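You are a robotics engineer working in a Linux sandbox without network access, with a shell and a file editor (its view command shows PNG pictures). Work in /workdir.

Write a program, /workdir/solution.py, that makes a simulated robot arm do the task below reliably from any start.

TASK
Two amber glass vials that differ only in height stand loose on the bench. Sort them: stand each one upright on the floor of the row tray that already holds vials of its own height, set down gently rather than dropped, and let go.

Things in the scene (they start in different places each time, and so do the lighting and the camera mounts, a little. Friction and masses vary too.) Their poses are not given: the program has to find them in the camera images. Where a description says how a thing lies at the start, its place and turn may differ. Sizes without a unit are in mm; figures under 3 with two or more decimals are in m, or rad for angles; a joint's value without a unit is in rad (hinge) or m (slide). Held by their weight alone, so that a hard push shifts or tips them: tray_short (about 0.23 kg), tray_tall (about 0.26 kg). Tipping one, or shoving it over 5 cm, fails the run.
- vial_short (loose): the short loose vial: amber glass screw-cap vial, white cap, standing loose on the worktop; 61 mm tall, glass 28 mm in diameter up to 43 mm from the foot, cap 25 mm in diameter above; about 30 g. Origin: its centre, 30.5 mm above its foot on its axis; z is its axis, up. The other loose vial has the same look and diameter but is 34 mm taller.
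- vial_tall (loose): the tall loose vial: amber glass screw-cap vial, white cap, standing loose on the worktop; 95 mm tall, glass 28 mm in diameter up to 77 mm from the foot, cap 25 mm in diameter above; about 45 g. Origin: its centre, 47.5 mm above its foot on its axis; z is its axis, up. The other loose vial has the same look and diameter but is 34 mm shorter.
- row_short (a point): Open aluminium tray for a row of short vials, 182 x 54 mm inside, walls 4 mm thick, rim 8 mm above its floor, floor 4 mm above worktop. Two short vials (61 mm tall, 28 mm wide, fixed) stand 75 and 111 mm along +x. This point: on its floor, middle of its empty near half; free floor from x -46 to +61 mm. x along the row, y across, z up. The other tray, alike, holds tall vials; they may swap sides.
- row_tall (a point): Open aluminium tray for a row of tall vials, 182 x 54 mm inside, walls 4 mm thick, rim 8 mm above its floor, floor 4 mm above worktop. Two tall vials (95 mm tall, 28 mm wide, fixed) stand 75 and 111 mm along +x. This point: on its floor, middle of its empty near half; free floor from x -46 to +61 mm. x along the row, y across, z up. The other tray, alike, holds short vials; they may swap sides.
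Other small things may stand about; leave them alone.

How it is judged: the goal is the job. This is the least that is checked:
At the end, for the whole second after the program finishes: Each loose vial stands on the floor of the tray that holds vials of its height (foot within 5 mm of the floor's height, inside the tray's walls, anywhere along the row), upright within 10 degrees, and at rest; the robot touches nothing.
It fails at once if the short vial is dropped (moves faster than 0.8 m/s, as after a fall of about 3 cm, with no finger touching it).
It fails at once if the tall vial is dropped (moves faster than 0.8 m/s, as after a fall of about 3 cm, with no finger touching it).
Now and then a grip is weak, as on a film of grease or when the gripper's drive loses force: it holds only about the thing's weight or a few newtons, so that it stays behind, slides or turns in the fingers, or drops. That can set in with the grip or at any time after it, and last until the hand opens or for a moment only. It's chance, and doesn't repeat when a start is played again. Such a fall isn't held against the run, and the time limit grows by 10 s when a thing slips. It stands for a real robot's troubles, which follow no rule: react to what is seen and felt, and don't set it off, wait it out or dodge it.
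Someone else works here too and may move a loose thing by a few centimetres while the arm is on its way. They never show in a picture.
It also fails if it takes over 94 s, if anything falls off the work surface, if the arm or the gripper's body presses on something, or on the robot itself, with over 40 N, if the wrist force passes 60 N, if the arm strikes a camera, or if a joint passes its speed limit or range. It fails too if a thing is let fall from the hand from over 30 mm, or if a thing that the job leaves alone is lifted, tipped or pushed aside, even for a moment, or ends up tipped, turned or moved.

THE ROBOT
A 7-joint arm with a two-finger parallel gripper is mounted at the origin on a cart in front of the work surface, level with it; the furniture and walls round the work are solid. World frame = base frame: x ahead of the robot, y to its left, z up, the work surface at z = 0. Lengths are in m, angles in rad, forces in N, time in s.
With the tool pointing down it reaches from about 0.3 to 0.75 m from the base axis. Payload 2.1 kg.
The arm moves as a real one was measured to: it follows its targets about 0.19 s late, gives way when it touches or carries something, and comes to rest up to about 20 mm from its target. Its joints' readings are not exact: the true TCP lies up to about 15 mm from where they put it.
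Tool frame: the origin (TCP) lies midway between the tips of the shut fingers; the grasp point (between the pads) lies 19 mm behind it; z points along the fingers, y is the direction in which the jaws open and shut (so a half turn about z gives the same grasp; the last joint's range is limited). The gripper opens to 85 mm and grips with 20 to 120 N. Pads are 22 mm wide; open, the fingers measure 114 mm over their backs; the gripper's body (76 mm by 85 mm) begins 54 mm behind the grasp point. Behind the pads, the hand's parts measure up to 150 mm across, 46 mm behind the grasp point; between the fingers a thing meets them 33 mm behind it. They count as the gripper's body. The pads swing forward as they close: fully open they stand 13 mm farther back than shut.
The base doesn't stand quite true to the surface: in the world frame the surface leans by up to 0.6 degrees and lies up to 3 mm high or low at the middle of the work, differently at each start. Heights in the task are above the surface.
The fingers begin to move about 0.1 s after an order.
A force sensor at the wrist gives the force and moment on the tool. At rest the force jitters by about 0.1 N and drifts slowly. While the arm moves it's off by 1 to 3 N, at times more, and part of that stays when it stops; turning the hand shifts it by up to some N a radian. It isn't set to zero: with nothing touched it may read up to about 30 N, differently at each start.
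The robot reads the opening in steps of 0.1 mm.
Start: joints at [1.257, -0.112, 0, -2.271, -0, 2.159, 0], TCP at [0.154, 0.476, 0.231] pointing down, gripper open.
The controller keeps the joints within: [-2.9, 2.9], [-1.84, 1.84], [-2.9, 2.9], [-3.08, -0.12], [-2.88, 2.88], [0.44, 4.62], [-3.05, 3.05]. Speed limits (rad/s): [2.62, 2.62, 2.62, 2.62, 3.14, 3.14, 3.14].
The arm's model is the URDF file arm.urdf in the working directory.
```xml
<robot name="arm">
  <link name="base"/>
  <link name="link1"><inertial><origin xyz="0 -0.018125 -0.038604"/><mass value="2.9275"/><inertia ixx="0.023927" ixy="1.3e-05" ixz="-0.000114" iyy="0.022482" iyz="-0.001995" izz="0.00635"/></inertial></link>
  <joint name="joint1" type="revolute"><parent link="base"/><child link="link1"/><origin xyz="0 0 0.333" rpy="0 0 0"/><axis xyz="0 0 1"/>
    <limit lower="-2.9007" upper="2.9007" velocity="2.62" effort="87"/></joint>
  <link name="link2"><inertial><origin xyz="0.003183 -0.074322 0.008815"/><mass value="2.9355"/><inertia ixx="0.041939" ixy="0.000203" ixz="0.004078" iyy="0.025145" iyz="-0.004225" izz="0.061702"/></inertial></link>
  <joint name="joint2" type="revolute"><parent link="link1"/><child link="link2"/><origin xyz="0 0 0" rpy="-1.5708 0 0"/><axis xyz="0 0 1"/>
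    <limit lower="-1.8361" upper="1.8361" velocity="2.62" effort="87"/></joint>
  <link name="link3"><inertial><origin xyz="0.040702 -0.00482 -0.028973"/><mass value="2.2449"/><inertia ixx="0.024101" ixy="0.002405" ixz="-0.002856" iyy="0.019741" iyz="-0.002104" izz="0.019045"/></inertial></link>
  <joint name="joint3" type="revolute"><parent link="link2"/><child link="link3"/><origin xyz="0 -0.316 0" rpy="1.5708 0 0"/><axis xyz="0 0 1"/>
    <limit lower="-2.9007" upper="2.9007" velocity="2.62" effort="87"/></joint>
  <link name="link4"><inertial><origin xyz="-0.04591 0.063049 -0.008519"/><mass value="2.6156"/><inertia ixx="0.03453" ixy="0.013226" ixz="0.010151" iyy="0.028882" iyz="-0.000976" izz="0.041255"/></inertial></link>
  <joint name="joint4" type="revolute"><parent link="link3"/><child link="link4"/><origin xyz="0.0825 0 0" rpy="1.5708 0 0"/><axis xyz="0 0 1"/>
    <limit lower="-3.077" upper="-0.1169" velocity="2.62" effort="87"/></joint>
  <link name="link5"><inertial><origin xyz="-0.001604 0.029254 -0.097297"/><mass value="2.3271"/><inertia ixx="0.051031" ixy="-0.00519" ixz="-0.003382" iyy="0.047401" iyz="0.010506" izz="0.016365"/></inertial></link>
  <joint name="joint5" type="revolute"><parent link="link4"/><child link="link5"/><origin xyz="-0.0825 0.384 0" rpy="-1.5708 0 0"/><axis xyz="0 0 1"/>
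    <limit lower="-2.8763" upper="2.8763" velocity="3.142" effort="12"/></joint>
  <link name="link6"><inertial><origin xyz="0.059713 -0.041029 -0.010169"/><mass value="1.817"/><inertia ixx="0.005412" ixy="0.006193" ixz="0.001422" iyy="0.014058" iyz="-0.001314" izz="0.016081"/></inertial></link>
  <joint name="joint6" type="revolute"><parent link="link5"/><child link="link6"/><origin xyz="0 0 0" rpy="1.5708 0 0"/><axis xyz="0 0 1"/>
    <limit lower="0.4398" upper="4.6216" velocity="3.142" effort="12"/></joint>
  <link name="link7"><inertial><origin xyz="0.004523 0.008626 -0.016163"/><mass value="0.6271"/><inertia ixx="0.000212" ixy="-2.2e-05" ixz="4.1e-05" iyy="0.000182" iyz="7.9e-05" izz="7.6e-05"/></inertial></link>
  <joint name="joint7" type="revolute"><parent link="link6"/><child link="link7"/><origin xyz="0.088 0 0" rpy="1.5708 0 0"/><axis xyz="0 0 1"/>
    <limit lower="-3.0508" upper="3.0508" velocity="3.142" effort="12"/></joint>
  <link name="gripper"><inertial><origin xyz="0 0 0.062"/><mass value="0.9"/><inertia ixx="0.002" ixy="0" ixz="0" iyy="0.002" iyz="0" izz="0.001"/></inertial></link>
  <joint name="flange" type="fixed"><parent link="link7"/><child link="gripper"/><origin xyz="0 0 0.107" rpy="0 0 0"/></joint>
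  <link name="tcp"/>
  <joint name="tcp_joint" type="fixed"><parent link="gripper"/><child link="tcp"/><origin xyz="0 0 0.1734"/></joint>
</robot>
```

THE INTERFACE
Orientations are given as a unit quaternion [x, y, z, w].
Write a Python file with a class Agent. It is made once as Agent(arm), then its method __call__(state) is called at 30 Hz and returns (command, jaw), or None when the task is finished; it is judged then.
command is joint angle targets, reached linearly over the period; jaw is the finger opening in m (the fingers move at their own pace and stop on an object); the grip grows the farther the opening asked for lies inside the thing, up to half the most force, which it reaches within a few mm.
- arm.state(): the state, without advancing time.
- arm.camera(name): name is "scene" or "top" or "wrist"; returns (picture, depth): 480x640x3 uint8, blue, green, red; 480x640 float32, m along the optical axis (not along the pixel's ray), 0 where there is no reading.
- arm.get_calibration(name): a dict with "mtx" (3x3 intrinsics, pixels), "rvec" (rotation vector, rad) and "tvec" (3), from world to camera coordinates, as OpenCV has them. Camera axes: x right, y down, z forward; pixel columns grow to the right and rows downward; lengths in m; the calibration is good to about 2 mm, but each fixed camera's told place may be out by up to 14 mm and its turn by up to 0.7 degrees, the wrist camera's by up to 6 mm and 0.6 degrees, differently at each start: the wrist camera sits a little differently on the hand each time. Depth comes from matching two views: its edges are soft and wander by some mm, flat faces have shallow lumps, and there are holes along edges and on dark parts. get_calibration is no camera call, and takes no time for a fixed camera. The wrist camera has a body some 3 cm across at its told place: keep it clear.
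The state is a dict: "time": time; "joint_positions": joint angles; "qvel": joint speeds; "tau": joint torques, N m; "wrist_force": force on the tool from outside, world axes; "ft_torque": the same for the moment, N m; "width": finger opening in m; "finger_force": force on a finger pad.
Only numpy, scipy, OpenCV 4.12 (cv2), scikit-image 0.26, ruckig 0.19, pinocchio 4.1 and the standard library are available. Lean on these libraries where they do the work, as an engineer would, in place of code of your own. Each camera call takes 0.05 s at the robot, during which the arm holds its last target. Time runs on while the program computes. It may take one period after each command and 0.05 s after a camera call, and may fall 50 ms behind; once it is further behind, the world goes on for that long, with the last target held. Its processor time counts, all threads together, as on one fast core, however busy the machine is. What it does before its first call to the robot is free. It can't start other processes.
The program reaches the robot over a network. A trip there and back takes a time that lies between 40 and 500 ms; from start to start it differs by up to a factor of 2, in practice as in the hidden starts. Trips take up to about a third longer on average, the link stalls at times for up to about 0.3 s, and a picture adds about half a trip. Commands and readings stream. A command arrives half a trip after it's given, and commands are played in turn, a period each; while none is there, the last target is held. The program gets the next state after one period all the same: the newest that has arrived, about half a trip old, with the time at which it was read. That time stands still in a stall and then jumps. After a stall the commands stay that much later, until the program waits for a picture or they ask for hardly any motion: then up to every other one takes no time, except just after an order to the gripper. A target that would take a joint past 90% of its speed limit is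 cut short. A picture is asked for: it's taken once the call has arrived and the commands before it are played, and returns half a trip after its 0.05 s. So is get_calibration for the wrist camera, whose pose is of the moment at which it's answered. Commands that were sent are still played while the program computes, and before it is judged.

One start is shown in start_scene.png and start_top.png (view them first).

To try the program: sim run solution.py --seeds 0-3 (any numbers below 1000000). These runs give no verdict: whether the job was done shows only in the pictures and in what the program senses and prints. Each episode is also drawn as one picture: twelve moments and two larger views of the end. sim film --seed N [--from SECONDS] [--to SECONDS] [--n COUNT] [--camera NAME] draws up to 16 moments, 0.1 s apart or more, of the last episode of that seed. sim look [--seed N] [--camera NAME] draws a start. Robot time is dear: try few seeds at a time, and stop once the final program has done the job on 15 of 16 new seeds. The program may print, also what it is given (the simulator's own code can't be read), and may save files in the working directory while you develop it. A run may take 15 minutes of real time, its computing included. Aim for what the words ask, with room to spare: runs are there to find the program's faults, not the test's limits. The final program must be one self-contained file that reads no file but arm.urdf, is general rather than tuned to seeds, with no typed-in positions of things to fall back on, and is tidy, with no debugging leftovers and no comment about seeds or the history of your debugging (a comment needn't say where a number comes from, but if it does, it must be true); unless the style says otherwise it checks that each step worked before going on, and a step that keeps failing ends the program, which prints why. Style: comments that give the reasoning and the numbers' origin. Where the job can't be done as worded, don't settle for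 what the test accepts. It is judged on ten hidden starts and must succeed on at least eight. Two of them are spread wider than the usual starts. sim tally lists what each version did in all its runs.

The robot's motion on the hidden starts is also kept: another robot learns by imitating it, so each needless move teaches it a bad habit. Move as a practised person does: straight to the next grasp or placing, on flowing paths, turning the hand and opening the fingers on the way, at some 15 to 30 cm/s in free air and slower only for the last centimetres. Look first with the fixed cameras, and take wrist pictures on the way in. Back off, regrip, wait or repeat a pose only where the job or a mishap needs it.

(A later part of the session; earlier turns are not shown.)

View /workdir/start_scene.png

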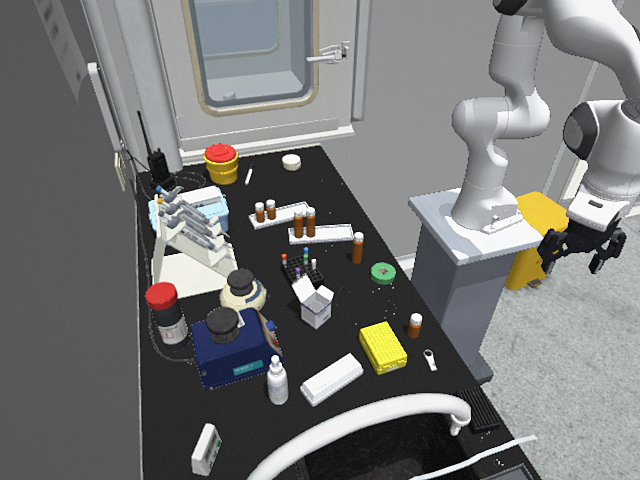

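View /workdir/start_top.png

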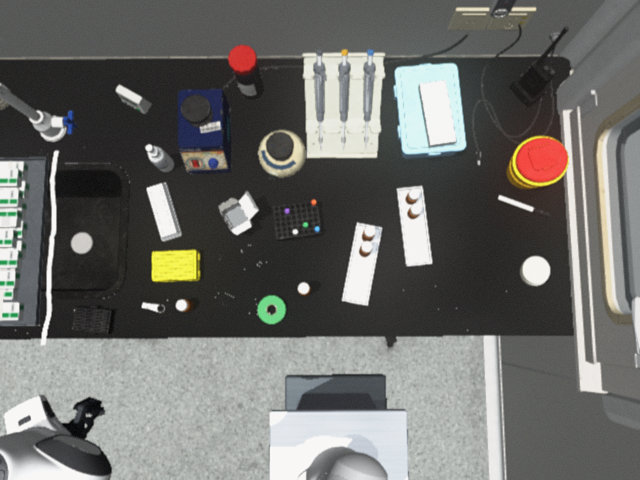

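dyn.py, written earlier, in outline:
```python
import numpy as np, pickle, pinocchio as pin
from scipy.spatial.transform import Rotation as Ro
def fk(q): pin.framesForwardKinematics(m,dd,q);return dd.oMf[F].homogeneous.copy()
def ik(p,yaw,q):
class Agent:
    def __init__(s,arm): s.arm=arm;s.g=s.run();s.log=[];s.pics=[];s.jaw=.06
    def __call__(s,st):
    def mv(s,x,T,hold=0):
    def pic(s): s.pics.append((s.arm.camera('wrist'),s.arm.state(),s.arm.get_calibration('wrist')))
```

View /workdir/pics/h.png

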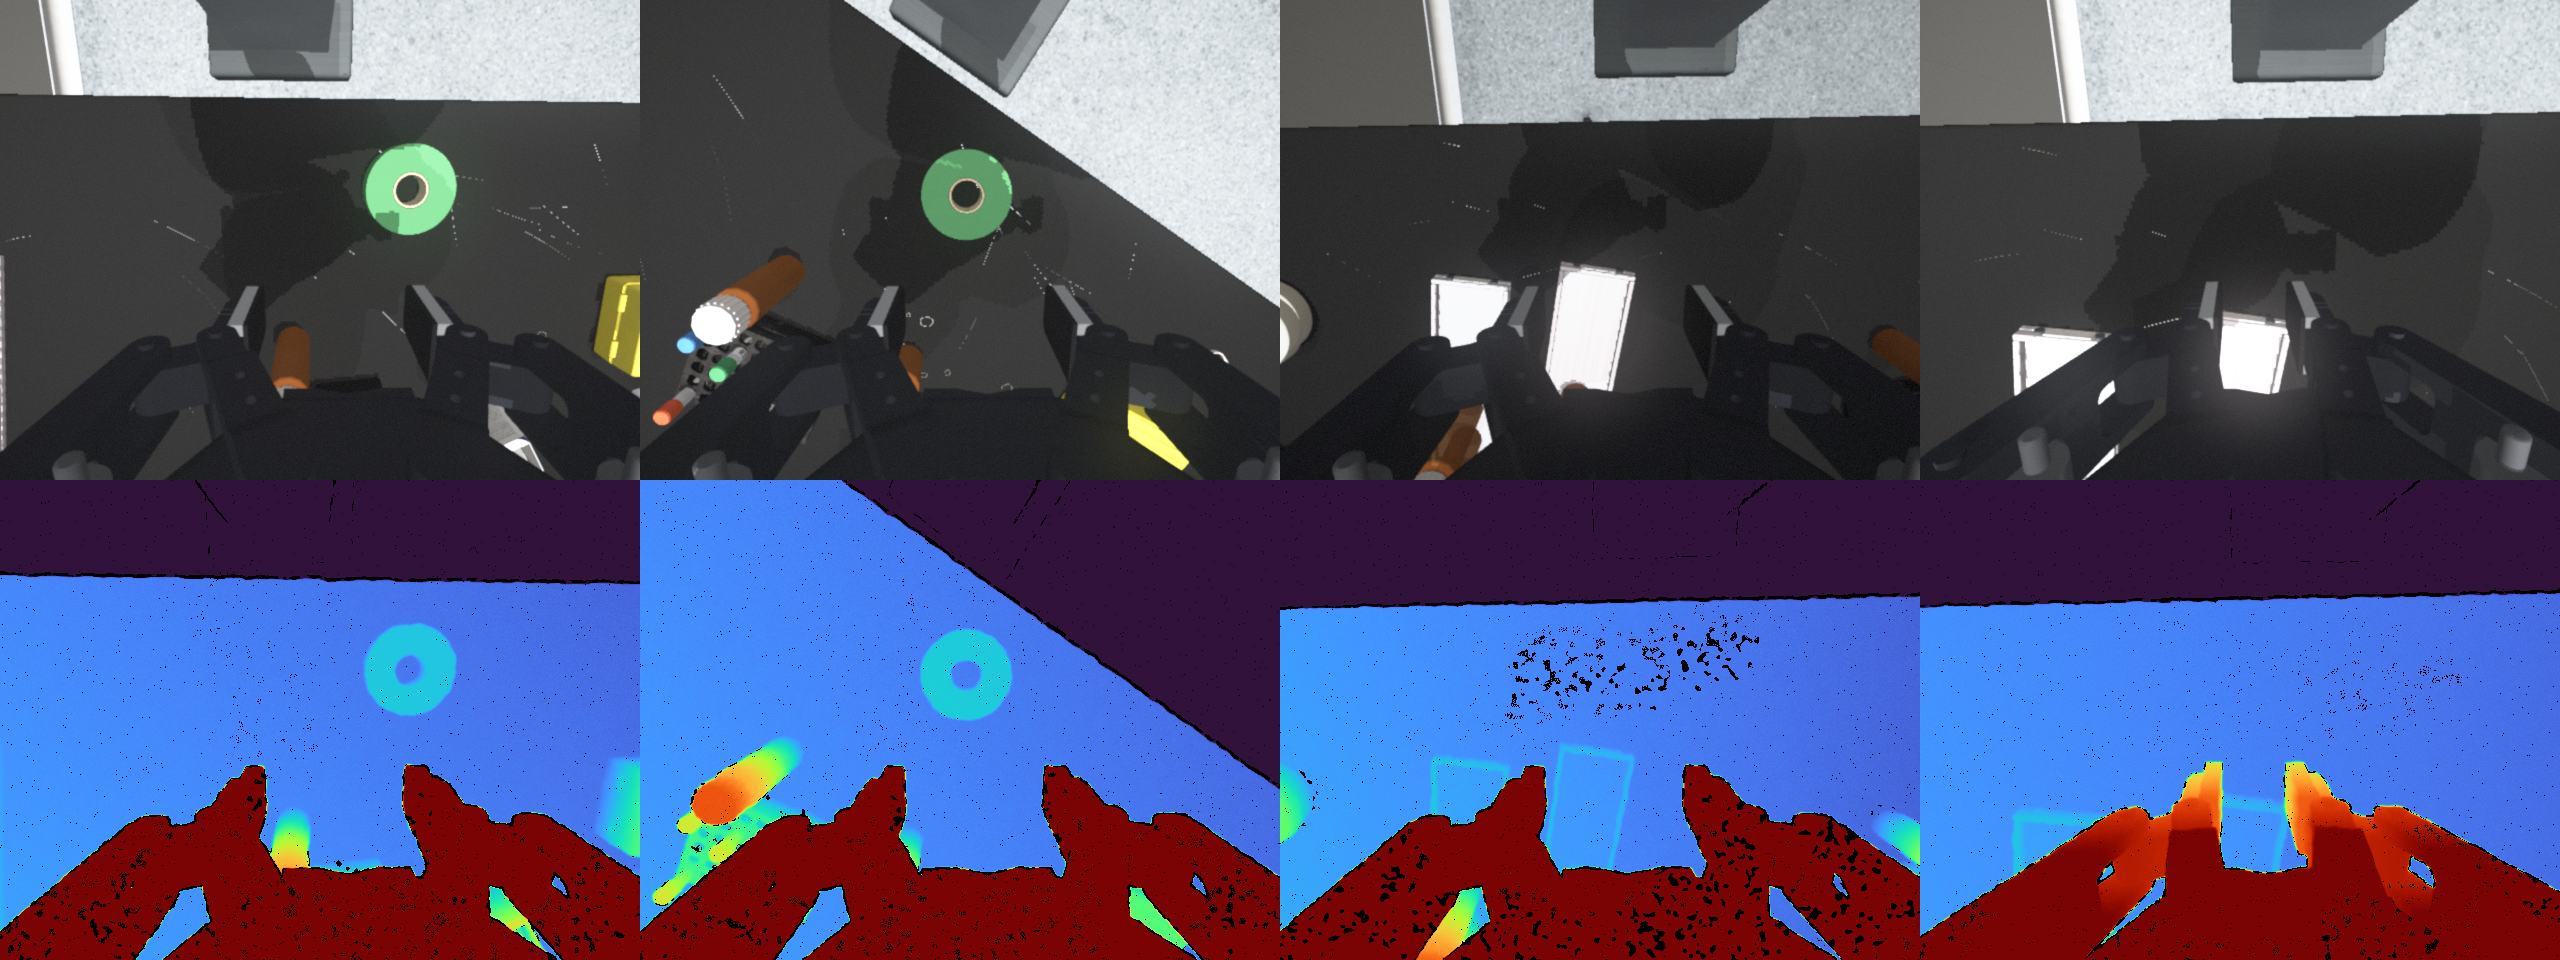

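```bash
cd /workdir; cat > ident.py <<'E'
import pickle,numpy as np,pinocchio as pin
from dyn import fk,m,dd,F
np.set_printoptions(precision=2,suppress=True,linewidth=220)
log,pics=pickle.load(open('data/dyn.pkl','rb'))
t=np.array([s['time'] for s,q in log]);C=np.array([q for s,q in log]);Q=np.array([s['joint_positions'] for s,q in log]);V=np.array([s['qvel'] for s,q in log]);TA=np.array([s['tau'] for s,q in log])
print(np.diff(t)[:150]); print([p[1]['time'] for p in pics])
br=[0]+list(np.where(np.diff(t)>.4)[0]+1)+[len(t)];print(br,t[br[:-1]])
ts=t.copy()
for a,b in zip(br,br[1:]):
    k=np.arange(b-a)/30;ts[a:b]=k+np.max(t[a:b]-k)
G=np.array([pin.computeGeneralizedGravity(m,dd,q).copy() for q in Q]);Js=[pin.computeFrameJacobian(m,dd,q,F,pin.LOCAL_WORLD_ALIGNED).copy() for q in Q]
for off in (0,.1734):
 for d in np.arange(.15,.4,.033):
    E=np.array([np.interp(t-d,ts,C[:,j]) for j in range(7)]).T-Q
    A=[];
    for e,v,J in zip(E,V,Js):
        Jl=J[:3]-pin.skew(np.array([0,0,off]))@J[3:]
        a=Jl.T@Jl;b=J[3:].T@J[3:]
        A.append(np.c_[np.diag(e),a@e,b@e,-np.diag(v),-a@v,-b@v,np.eye(7)])
    A=np.vstack(A);y=(TA-G).ravel();x=np.linalg.lstsq(A,y,rcond=None)[0]
    print(off,round(d,2),(A@x-y).reshape(-1,7).std(0),x)
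for i in range(0,len(t),12): print(t[i],(TA-G)[i],V[i],(C-Q)[i]*1e3)
E
python3 ident.py
```

```text
[0.53 0.07 0.04 0.03 0.03 0.03 0.03 0.01 0.02 0.03 0.07 0.03 0.03 0.03 0.03 0.03 0.03 0.03 0.03 0.02 0.03 0.03 0.   0.07 0.05 0.03 0.01 0.   0.02 0.03 0.09 0.01 0.03 0.03 0.05 0.03 0.02 0.03 0.04 0.03 0.03 0.01 0.02
 0.03 0.07 0.03 0.03 0.03 0.02 0.03 0.05 0.03 0.02 0.02 0.03 0.05 0.03 0.02 0.   0.02 0.03 0.07 0.03 0.03 0.03 0.03 0.03 0.04 0.03 0.02 0.01 0.03 0.03 0.07 0.02 0.02 0.03 0.02 0.02 0.03 0.08 0.03 0.03 0.03 0.03 0.03
 0.04 0.03 0.03 0.02 0.03 0.03 0.06 0.02 0.02 0.03 0.03 0.07 0.02 0.03 0.03 0.03 0.02 0.   0.   0.   0.   0.   0.83 0.03 0.03 0.04 0.03 0.01 0.01 0.03 0.03 0.08 0.04 0.03 0.01 0.03 0.03 0.06 0.03 0.03 0.03 0.01 0.03
 0.03 0.05 0.03 0.02 0.03 0.03 0.07 0.03 0.02 0.03 0.05 0.03 0.03 0.03 0.03 0.03 0.03 0.03 0.03 0.03 0.03]
[0.275, 4.55, 10.7667, 14.35, 16.925]
[0, np.int64(1), np.int64(109), np.int64(277), np.int64(367), np.int64(427), 684] [ 0.    0.53  4.8  11.02 14.6  17.17]
0 0.15 [0.35 0.56 0.23 0.57 0.12 0.25 0.26] [    6.8     23.77    63.13    11.48 -3339.06    11.87     6.9     77.05     5.48     2.32     3.58   -10.4      0.51     1.42     1.59     1.      16.44     1.52    -0.12    -0.12    -0.11     0.41     0.02     0.22
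     0.05]
0 0.18 [0.34 0.49 0.22 0.53 0.12 0.21 0.22] [    8.84    27.13    62.53    13.97 -2554.43    13.92     8.41    95.15     6.77     2.78     4.49    -7.99     1.57     0.39     1.99     1.31    18.46     1.72    -0.1     -0.08    -0.09     0.33     0.03     0.17
     0.02]
0 0.22 [0.32 0.41 0.21 0.49 0.11 0.17 0.19] [   12.3     30.84    62.14    16.95 -1719.71    16.13     9.95   119.33     8.21     3.45     5.37    -6.       2.77    -0.1      2.32     1.55    20.8      1.87    -0.08    -0.03    -0.07     0.23     0.03     0.11
    -0.01]
0 0.25 [0.31 0.32 0.2  0.44 0.1  0.13 0.14] [  18.11   34.76   62.16   20.18 -981.41   18.32   11.18  151.39    9.61    4.39    6.14   -4.74    4.      0.29    2.5     1.62   23.3     1.91   -0.04    0.03   -0.04    0.11    0.03    0.05   -0.03]
0 0.28 [0.3  0.24 0.21 0.38 0.1  0.12 0.11] [  27.05   38.59   62.89   23.16 -520.6    20.19   11.75  192.23   10.76    5.52    6.68   -4.46    5.07    1.63    2.44    1.46   25.43    1.79    0.      0.11   -0.02   -0.03    0.03   -0.02   -0.05]
0 0.32 [0.32 0.19 0.23 0.33 0.09 0.15 0.11] [  37.4    41.95   64.73   25.19 -504.04   21.48   11.66  238.93   11.4     6.27    6.88   -5.24    5.76    3.58    2.09    1.13   25.93    1.5     0.04    0.19   -0.01   -0.18    0.03   -0.09   -0.05]
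0 0.35 [0.4  0.24 0.29 0.32 0.09 0.2  0.12] [   41.11    44.5     68.28    25.9  -1099.23    22.27    11.62   279.1     11.       5.54     6.64    -6.93     5.89     5.35     1.48     0.76    22.81     1.04     0.05     0.24    -0.01    -0.29     0.02    -0.14
    -0.05]
0 0.38 [0.51 0.37 0.35 0.33 0.09 0.23 0.14] [   30.66    45.85    73.35    25.97 -2203.99    22.91    12.35   292.67     9.37     3.34     5.84    -8.97     5.47     5.95     0.72     0.42    14.99     0.52     0.       0.24    -0.04    -0.31     0.01    -0.14
    -0.04]
0.1734 0.15 [0.35 0.57 0.25 0.55 0.13 0.27 0.25] [    5.08    21.31    62.09    13.59 -6215.55    11.8      7.25    85.94     5.05     1.93     3.24    -3.76     1.36    -1.81     1.36     1.      17.72     1.51    -0.13    -0.18    -0.1      0.5     -0.04     0.28
     0.06]
0.1734 0.18 [0.34 0.5  0.25 0.51 0.12 0.24 0.22] [    6.04    23.83    60.55    16.31 -5462.91    13.99     8.69   108.67     6.49     2.14     4.01    -0.88     2.42    -3.16     1.79     1.29    20.69     1.77    -0.11    -0.14    -0.07     0.44    -0.04     0.24
     0.03]
0.1734 0.22 [0.33 0.41 0.24 0.45 0.1  0.2  0.18] [    7.66    26.22    58.69    19.41 -4558.47    16.45    10.04   141.11     8.24     2.44     4.68     1.58     3.57    -4.05     2.17     1.48    24.57     2.      -0.09    -0.1     -0.04     0.36    -0.04     0.19
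     0.  ]
0.1734 0.25 [0.32 0.32 0.23 0.38 0.08 0.15 0.13] [   10.67    28.08    56.55    22.57 -3571.96    19.04    10.87   187.73    10.25     2.91     5.15     3.03     4.67    -4.06     2.44     1.47    29.47     2.16    -0.05    -0.04    -0.       0.25    -0.05     0.14
    -0.03]
0.1734 0.28 [0.31 0.23 0.23 0.3  0.06 0.1  0.1 ] [   16.24    28.85    54.35    25.04 -2606.41    21.51    10.64   253.08    12.42     3.62     5.32     2.7      5.5     -2.86     2.48     1.19    34.98     2.2     -0.       0.04     0.04     0.13    -0.05     0.08
    -0.05]
0.1734 0.32 [0.32 0.17 0.24 0.21 0.05 0.05 0.09] [   24.76    28.07    52.72    25.81 -1792.25    23.53     9.21   337.7     14.6      4.35     5.15    -0.03     5.79    -0.32     2.23     0.7     39.44     2.05     0.06     0.13     0.07    -0.02    -0.06     0.01
    -0.06]
0.1734 0.35 [0.38 0.22 0.28 0.19 0.07 0.04 0.11] [   31.46    26.25    53.38    24.34 -1430.93    24.97     7.4    425.26    16.07     4.28     4.78    -4.91     5.42     3.3      1.68     0.23    39.04     1.66     0.1      0.22     0.1     -0.15    -0.07    -0.04
    -0.06]
0.1734 0.38 [0.48 0.36 0.34 0.25 0.09 0.07 0.14] [   26.89    25.39    58.39    22.24 -1911.75    25.94     6.93   470.47    15.61     2.82     4.38    -9.71     4.63     6.7      0.92    -0.05    29.43     1.03     0.09     0.25     0.08    -0.2     -0.08    -0.06
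    -0.05]
0.0 [-0.15 -0.2  -0.19  0.06 -0.    0.02 -0.04] [-0. -0. -0.  0.  0. -0. -0.] [-0.02 -1.17  0.   -1.71 -0.01  2.15  0.05]
0.95 [-0.36 -0.03 -0.33 -0.22  0.01  0.03  0.  ] [ 0.  0.  0. -0.  0.  0.  0.] [-35.29 -31.6    0.   -46.54  -0.    16.62  20.14]
1.3417 [-1.82 -2.67 -1.66 -0.45  0.05  0.7   0.42] [-0.19 -0.03 -0.   -0.12  0.   -0.    0.06] [-180.68 -136.8     0.   -189.58   -0.01   69.68   79.52]
1.7417 [-2.33 -2.32 -2.2  -0.75 -0.03  0.75  0.4 ] [-0.55 -0.27 -0.01 -0.42  0.    0.15  0.15] [-372.47 -144.52    0.97 -227.39   -0.    114.4    79.33]
2.15 [-0.79 -0.99 -0.79 -0.29 -0.06  0.79  0.41] [-0.9  -0.13 -0.01 -0.32 -0.    0.22  0.06] [-394.86   34.97    7.97  -54.33   -0.    117.19   62.96]
2.5 [ 0.04  1.17 -0.1  -0.22  0.01  0.78  0.42] [-0.78  0.12 -0.   -0.01  0.    0.18  0.07] [-260.27  137.55    9.1    68.15   -0.01   81.96   75.33]
2.9167 [ 0.19 -0.17  0.43  1.52  0.11  0.78  0.44] [-0.31  0.24 -0.    0.16 -0.    0.07  0.09] [-59.82  68.35   9.12  55.69  -0.01  19.75  45.65]
3.3417 [-0.6  -0.16  0.18  1.39  0.19  0.76  0.45] [ 0.    0.02  0.    0.02 -0.   -0.    0.03] [-8.71 11.96  9.12 14.34 -0.01 11.34 22.61]
3.7167 [-0.61  0.04  0.17  1.45  0.2   0.75  0.46] [-0.  0.  0. -0. -0.  0.  0.] [-8.72 11.18  9.12 13.14 -0.01 11.34 19.83]
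3.9667 [-0.63  0.03  0.17  1.43  0.2   0.74  0.46] [-0.  0.  0.  0. -0. -0. -0.] [-8.73 11.25  9.12 13.22 -0.01 11.33 19.75]
5.1833 [-0.67  0.13  0.14  1.52  0.2   0.77  0.44] [-0.  0.  0.  0. -0. -0.  0.] [-10.92  24.8    9.12  28.76  -0.01   9.21  17.55]
5.5667 [-0.88  0.24 -0.02  1.32  0.2   0.64  0.43] [ 0.    0.03  0.    0.02  0.    0.   -0.  ] [-10.92  17.28   9.12  17.74  -0.01   9.21  17.54]
5.9833 [-0.88  0.23 -0.01  1.44  0.19  0.68  0.43] [ 0. -0. -0.  0. -0. -0.  0.] [-10.87  13.75   9.12  15.46  -0.01   9.21  17.6 ]
6.375 [-0.68  0.25  0.13  1.46  0.2   0.67  0.44] [ 0. -0. -0. -0.  0.  0.  0.] [-0.15 16.55  9.13 18.65 -0.01  8.75 28.32]
6.7667 [0.2  0.27 0.5  1.41 0.19 0.64 0.44] [ 0.    0.01  0.01  0.   -0.   -0.    0.01] [-0.15 14.99  6.84 16.38 -0.01  8.75 23.79]
7.1833 [0.22 0.25 0.52 1.44 0.18 0.64 0.46] [-0.  0.  0. -0.  0.  0.  0.] [-0.15 14.16  6.37 15.89 -0.01  8.68 23.26]
7.5833 [0.24 0.11 0.53 1.52 0.18 0.58 0.45] [-0.  0. -0.  0. -0. -0. -0.] [-0.15  4.    6.37 19.71 -0.01 -5.41 23.26]
7.975 [ 0.24 -0.34  0.54  1.33  0.18  0.16  0.46] [ 0.   -0.   -0.    0.01  0.    0.    0.  ] [-0.14  4.    6.37 13.95 -0.   -5.42 23.26]
8.3667 [ 0.24 -0.37  0.54  1.41  0.18  0.18  0.45] [-0.  0.  0. -0.  0. -0.  0.] [-0.09  4.01  6.37 13.67 -0.01 -5.42 23.1 ]
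8.775 [ 0.53 -0.36  0.71  1.4   0.12  0.19  0.32] [ 0. -0.  0. -0.  0.  0.  0.] [  62.99   11.38    6.28   16.3    -0.01   -0.65 -139.49]
9.175 [ 1.07  0.37  1.    1.42 -0.08  0.36 -0.44] [ 0.28  0.    0.01  0.   -0.   -0.   -0.66] [ 110.4    32.76    1.15   32.11   -0.01    4.92 -288.88]
9.5667 [-0.68  0.14 -0.53  1.43 -0.06  0.54 -0.37] [ 0.14  0.05  0.    0.04 -0.   -0.   -0.35] [ 12.28  20.65  -2.81  22.25  -0.     5.18 -64.75]
9.9833 [ 0.1   0.17 -0.1   1.46 -0.19  0.53 -0.46] [-0.   -0.   -0.    0.    0.   -0.   -0.01] [  0.89  12.77  -2.81  16.34  -0.01   5.17 -19.2 ]
10.35 [ 0.1   0.18 -0.09  1.48 -0.18  0.54 -0.45] [ 0.  0.  0. -0. -0. -0. -0.] [  0.86  12.75  -2.81  16.21  -0.01   5.18 -18.08]
11.375 [ 0.    0.15 -0.18  1.43 -0.18  0.54 -0.45] [ 0.  0. -0.  0.  0. -0. -0.] [-52.42 -17.46  -2.82 -16.9   -0.01   8.08 -28.44]
11.775 [-2.48 -1.05 -2.06 -0.8  -0.16  0.19 -0.48] [-0.21  0.   -0.   -0.01 -0.    0.   -0.02] [-257.12  -99.73   -2.81  -99.57   -0.01    8.69  -87.9 ]
12.175 [-1.53 -2.31 -1.36 -0.46 -0.25  0.29 -0.51] [-0.7  -0.19 -0.02 -0.18 -0.    0.   -0.23] [-387.21  -71.14    1.04  -46.74   -0.01   -2.49 -135.27]
12.5917 [ 0.89 -1.23  0.66  0.49 -0.32  0.1  -0.44] [-0.73 -0.01 -0.02 -0.   -0.   -0.01 -0.26] [-257.32   42.81    7.14   68.19   -0.01  -16.28  -77.06]
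12.975 [ 0.53  0.83  0.69  1.18 -0.26 -0.29 -0.45] [-0.38  0.09 -0.    0.14  0.   -0.   -0.09] [-75.85  51.39   7.73  64.19  -0.01 -20.05 -25.16]
13.3917 [-0.37 -0.28  0.43  1.39 -0.15 -0.3  -0.35] [ 0.    0.04  0.    0.03 -0.    0.    0.  ] [-10.56  11.71   7.73  23.47  -0.01 -20.04 -14.45]
13.7667 [-0.36 -0.03  0.43  1.47 -0.15 -0.33 -0.36] [-0. -0. -0.  0. -0.  0.  0.] [-10.56   8.92   7.73  21.36  -0.01 -20.04 -14.45]
14.7667 [-0.36 -0.01  0.44  1.48 -0.15 -0.33 -0.34] [ 0.  0.  0.  0. -0. -0. -0.] [-10.56  22.81   7.73  15.64  -0.01  -0.44 -14.45]
15.175 [-0.41  1.45  0.42  0.06 -0.15  0.69 -0.36] [ 0.    0.08 -0.    0.    0.    0.   -0.  ] [-10.56 134.09   7.73 -14.03  -0.02 146.55 -14.44]
15.5667 [-0.4  -0.19  0.41 -0.22 -0.15  0.85 -0.35] [-0.    0.38  0.   -0.05  0.    0.4  -0.  ] [-10.56  82.06   7.73  -6.76  -0.02  96.01 -14.44]
15.9667 [-0.38 -1.15  0.46  0.81 -0.16  0.89 -0.36] [0.   0.01 0.   0.   0.   0.01 0.  ] [-10.56  -6.68   7.73  -3.67  -0.02  17.49 -14.45]
16.3583 [-0.38 -0.96  0.46  0.7  -0.16  0.86 -0.35] [-0.  0.  0.  0.  0. -0. -0.] [-10.56  -6.74   7.73  -3.67  -0.02  16.65 -14.44]
17.3333 [-0.36 -0.96  0.44  0.7  -0.15  0.83 -0.35] [ 0.  0.  0.  0.  0.  0. -0.] [ 11.89 -18.09   7.73 -19.51  -0.02  21.13   8.01]
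17.725 [ 1.38 -1.36  1.27 -0.77  0.08  0.76  0.33] [ 0.09 -0.    0.02 -0.01  0.    0.   -0.  ] [ 189.71  -85.94    4.94 -110.86   -0.02   45.08  190.96]
18.1333 [ 0.04 -2.31  0.14 -0.5   0.19  0.82  0.44] [ 0.55 -0.15  0.04 -0.21  0.    0.05  0.56] [118.12 -74.81  -1.24 -76.67  -0.01  30.43 131.  ]
18.525 [-0.38 -1.38 -0.75 -0.4   0.26  0.81  0.45] [-0.   -0.04 -0.01 -0.03  0.    0.    0.  ] [  2.43 -29.79  -5.52 -27.23  -0.01  22.32  17.34]
18.9167 [-0.35 -1.58 -0.69 -0.59  0.26  0.81  0.44] [ 0. -0.  0. -0. -0. -0. -0.] [  2.44 -27.08  -5.13 -25.01  -0.01  21.87  17.34]
19.3333 [-0.35 -1.58 -0.71 -0.59  0.26  0.82  0.44] [ 0. -0.  0. -0.  0.  0.  0.] [  2.44  -9.16  -5.13 -25.86  -0.02  40.63  17.34]
19.7167 [-0.34  1.   -0.7  -1.04  0.27  0.81  0.44] [-0.    0.01 -0.   -0.07 -0.    0.13 -0.  ] [  2.44  87.13  -5.13 -18.14  -0.02 123.72  17.34]
20.1333 [-0.33 -0.72 -0.68  0.34  0.27  0.83  0.44] [-0.    0.22 -0.    0.   -0.    0.18 -0.  ] [ 2.43 26.34 -5.13  0.32 -0.02 37.6  17.35]
20.5167 [-0.33 -0.4  -0.69  0.7   0.28  0.82  0.46] [-0.  0.  0.  0.  0.  0.  0.] [ 2.43  0.54 -5.13  0.33 -0.02 17.68 17.35]
20.9167 [-0.34 -0.4  -0.68  0.68  0.27  0.8   0.44] [-0. -0.  0.  0. -0.  0.  0.] [ 2.43  2.14 -5.13  0.43 -0.02 19.08 17.35]
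21.3333 [-0.35 -0.07 -0.66  0.52  0.27  0.83  0.44] [ 0.   -0.   -0.    0.   -0.    0.01  0.  ] [ 2.43 21.41 -5.13  1.96 -0.03 36.64 17.35]
21.7167 [-0.34  0.52 -0.68  0.19  0.28  0.8   0.44] [-0.    0.04 -0.    0.   -0.    0.04  0.  ] [ 2.43 35.09 -5.13  3.83 -0.03 45.22 17.35]
22.1 [-0.34  0.3  -0.68  0.45  0.26  0.81  0.44] [ 0.    0.05  0.   -0.   -0.    0.05 -0.  ] [ 2.43 35.56 -5.13  6.04 -0.04 43.87 17.36]
22.5083 [-0.33  0.34 -0.68  0.6   0.28  0.8   0.44] [ 0.    0.04  0.    0.   -0.    0.05 -0.  ] [ 2.43 36.78 -5.12  8.59 -0.04 42.4  17.36]
22.9167 [-0.35  0.33 -0.67  0.82  0.27  0.82  0.44] [-0.    0.05  0.   -0.   -0.    0.05  0.  ] [ 2.44 38.1  -5.13 11.49 -0.04 40.68 17.36]
23.3333 [-0.3   2.26 -0.64  0.14  0.25  1.02  0.4 ] [ 0.  0. -0.  0. -0. -0. -0.] [ 2.43 38.5  -5.   11.98 -0.04 39.95 15.58]
23.7333 [-0.32  2.38 -0.64  0.1   0.26  1.02  0.4 ] [ 0.  0.  0. -0.  0.  0.  0.] [ 2.43 38.38 -5.   11.96 -0.04 39.86 15.53]
24.1167 [-0.31  2.01 -0.63  0.24  0.26  0.98  0.38] [-0. -0. -0.  0. -0. -0.  0.] [  2.44 -85.88  -4.99  -0.94  -0.02 -71.49  15.52]
24.525 [-0.28 -5.01 -0.6   2.07  0.24 -0.88  0.38] [ 0.   -0.24  0.    0.05  0.   -0.28 -0.  ] [   2.44 -244.66   -4.97    2.3    -0.01 -243.67   15.51]
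24.8833 [-0.3   0.41 -0.63 -0.35  0.24 -0.91  0.38] [-0.   -0.49 -0.   -0.   -0.   -0.42  0.  ] [  2.44 -82.56  -4.97  -9.49  -0.01 -74.53  15.5 ]
25.3167 [-0.26 -0.56 -0.63 -0.41  0.22 -0.73  0.4 ] [-0.   -0.   -0.   -0.02 -0.   -0.   -0.  ] [  2.43 -16.12  -4.97  -7.22  -0.01 -20.87  15.51]
```

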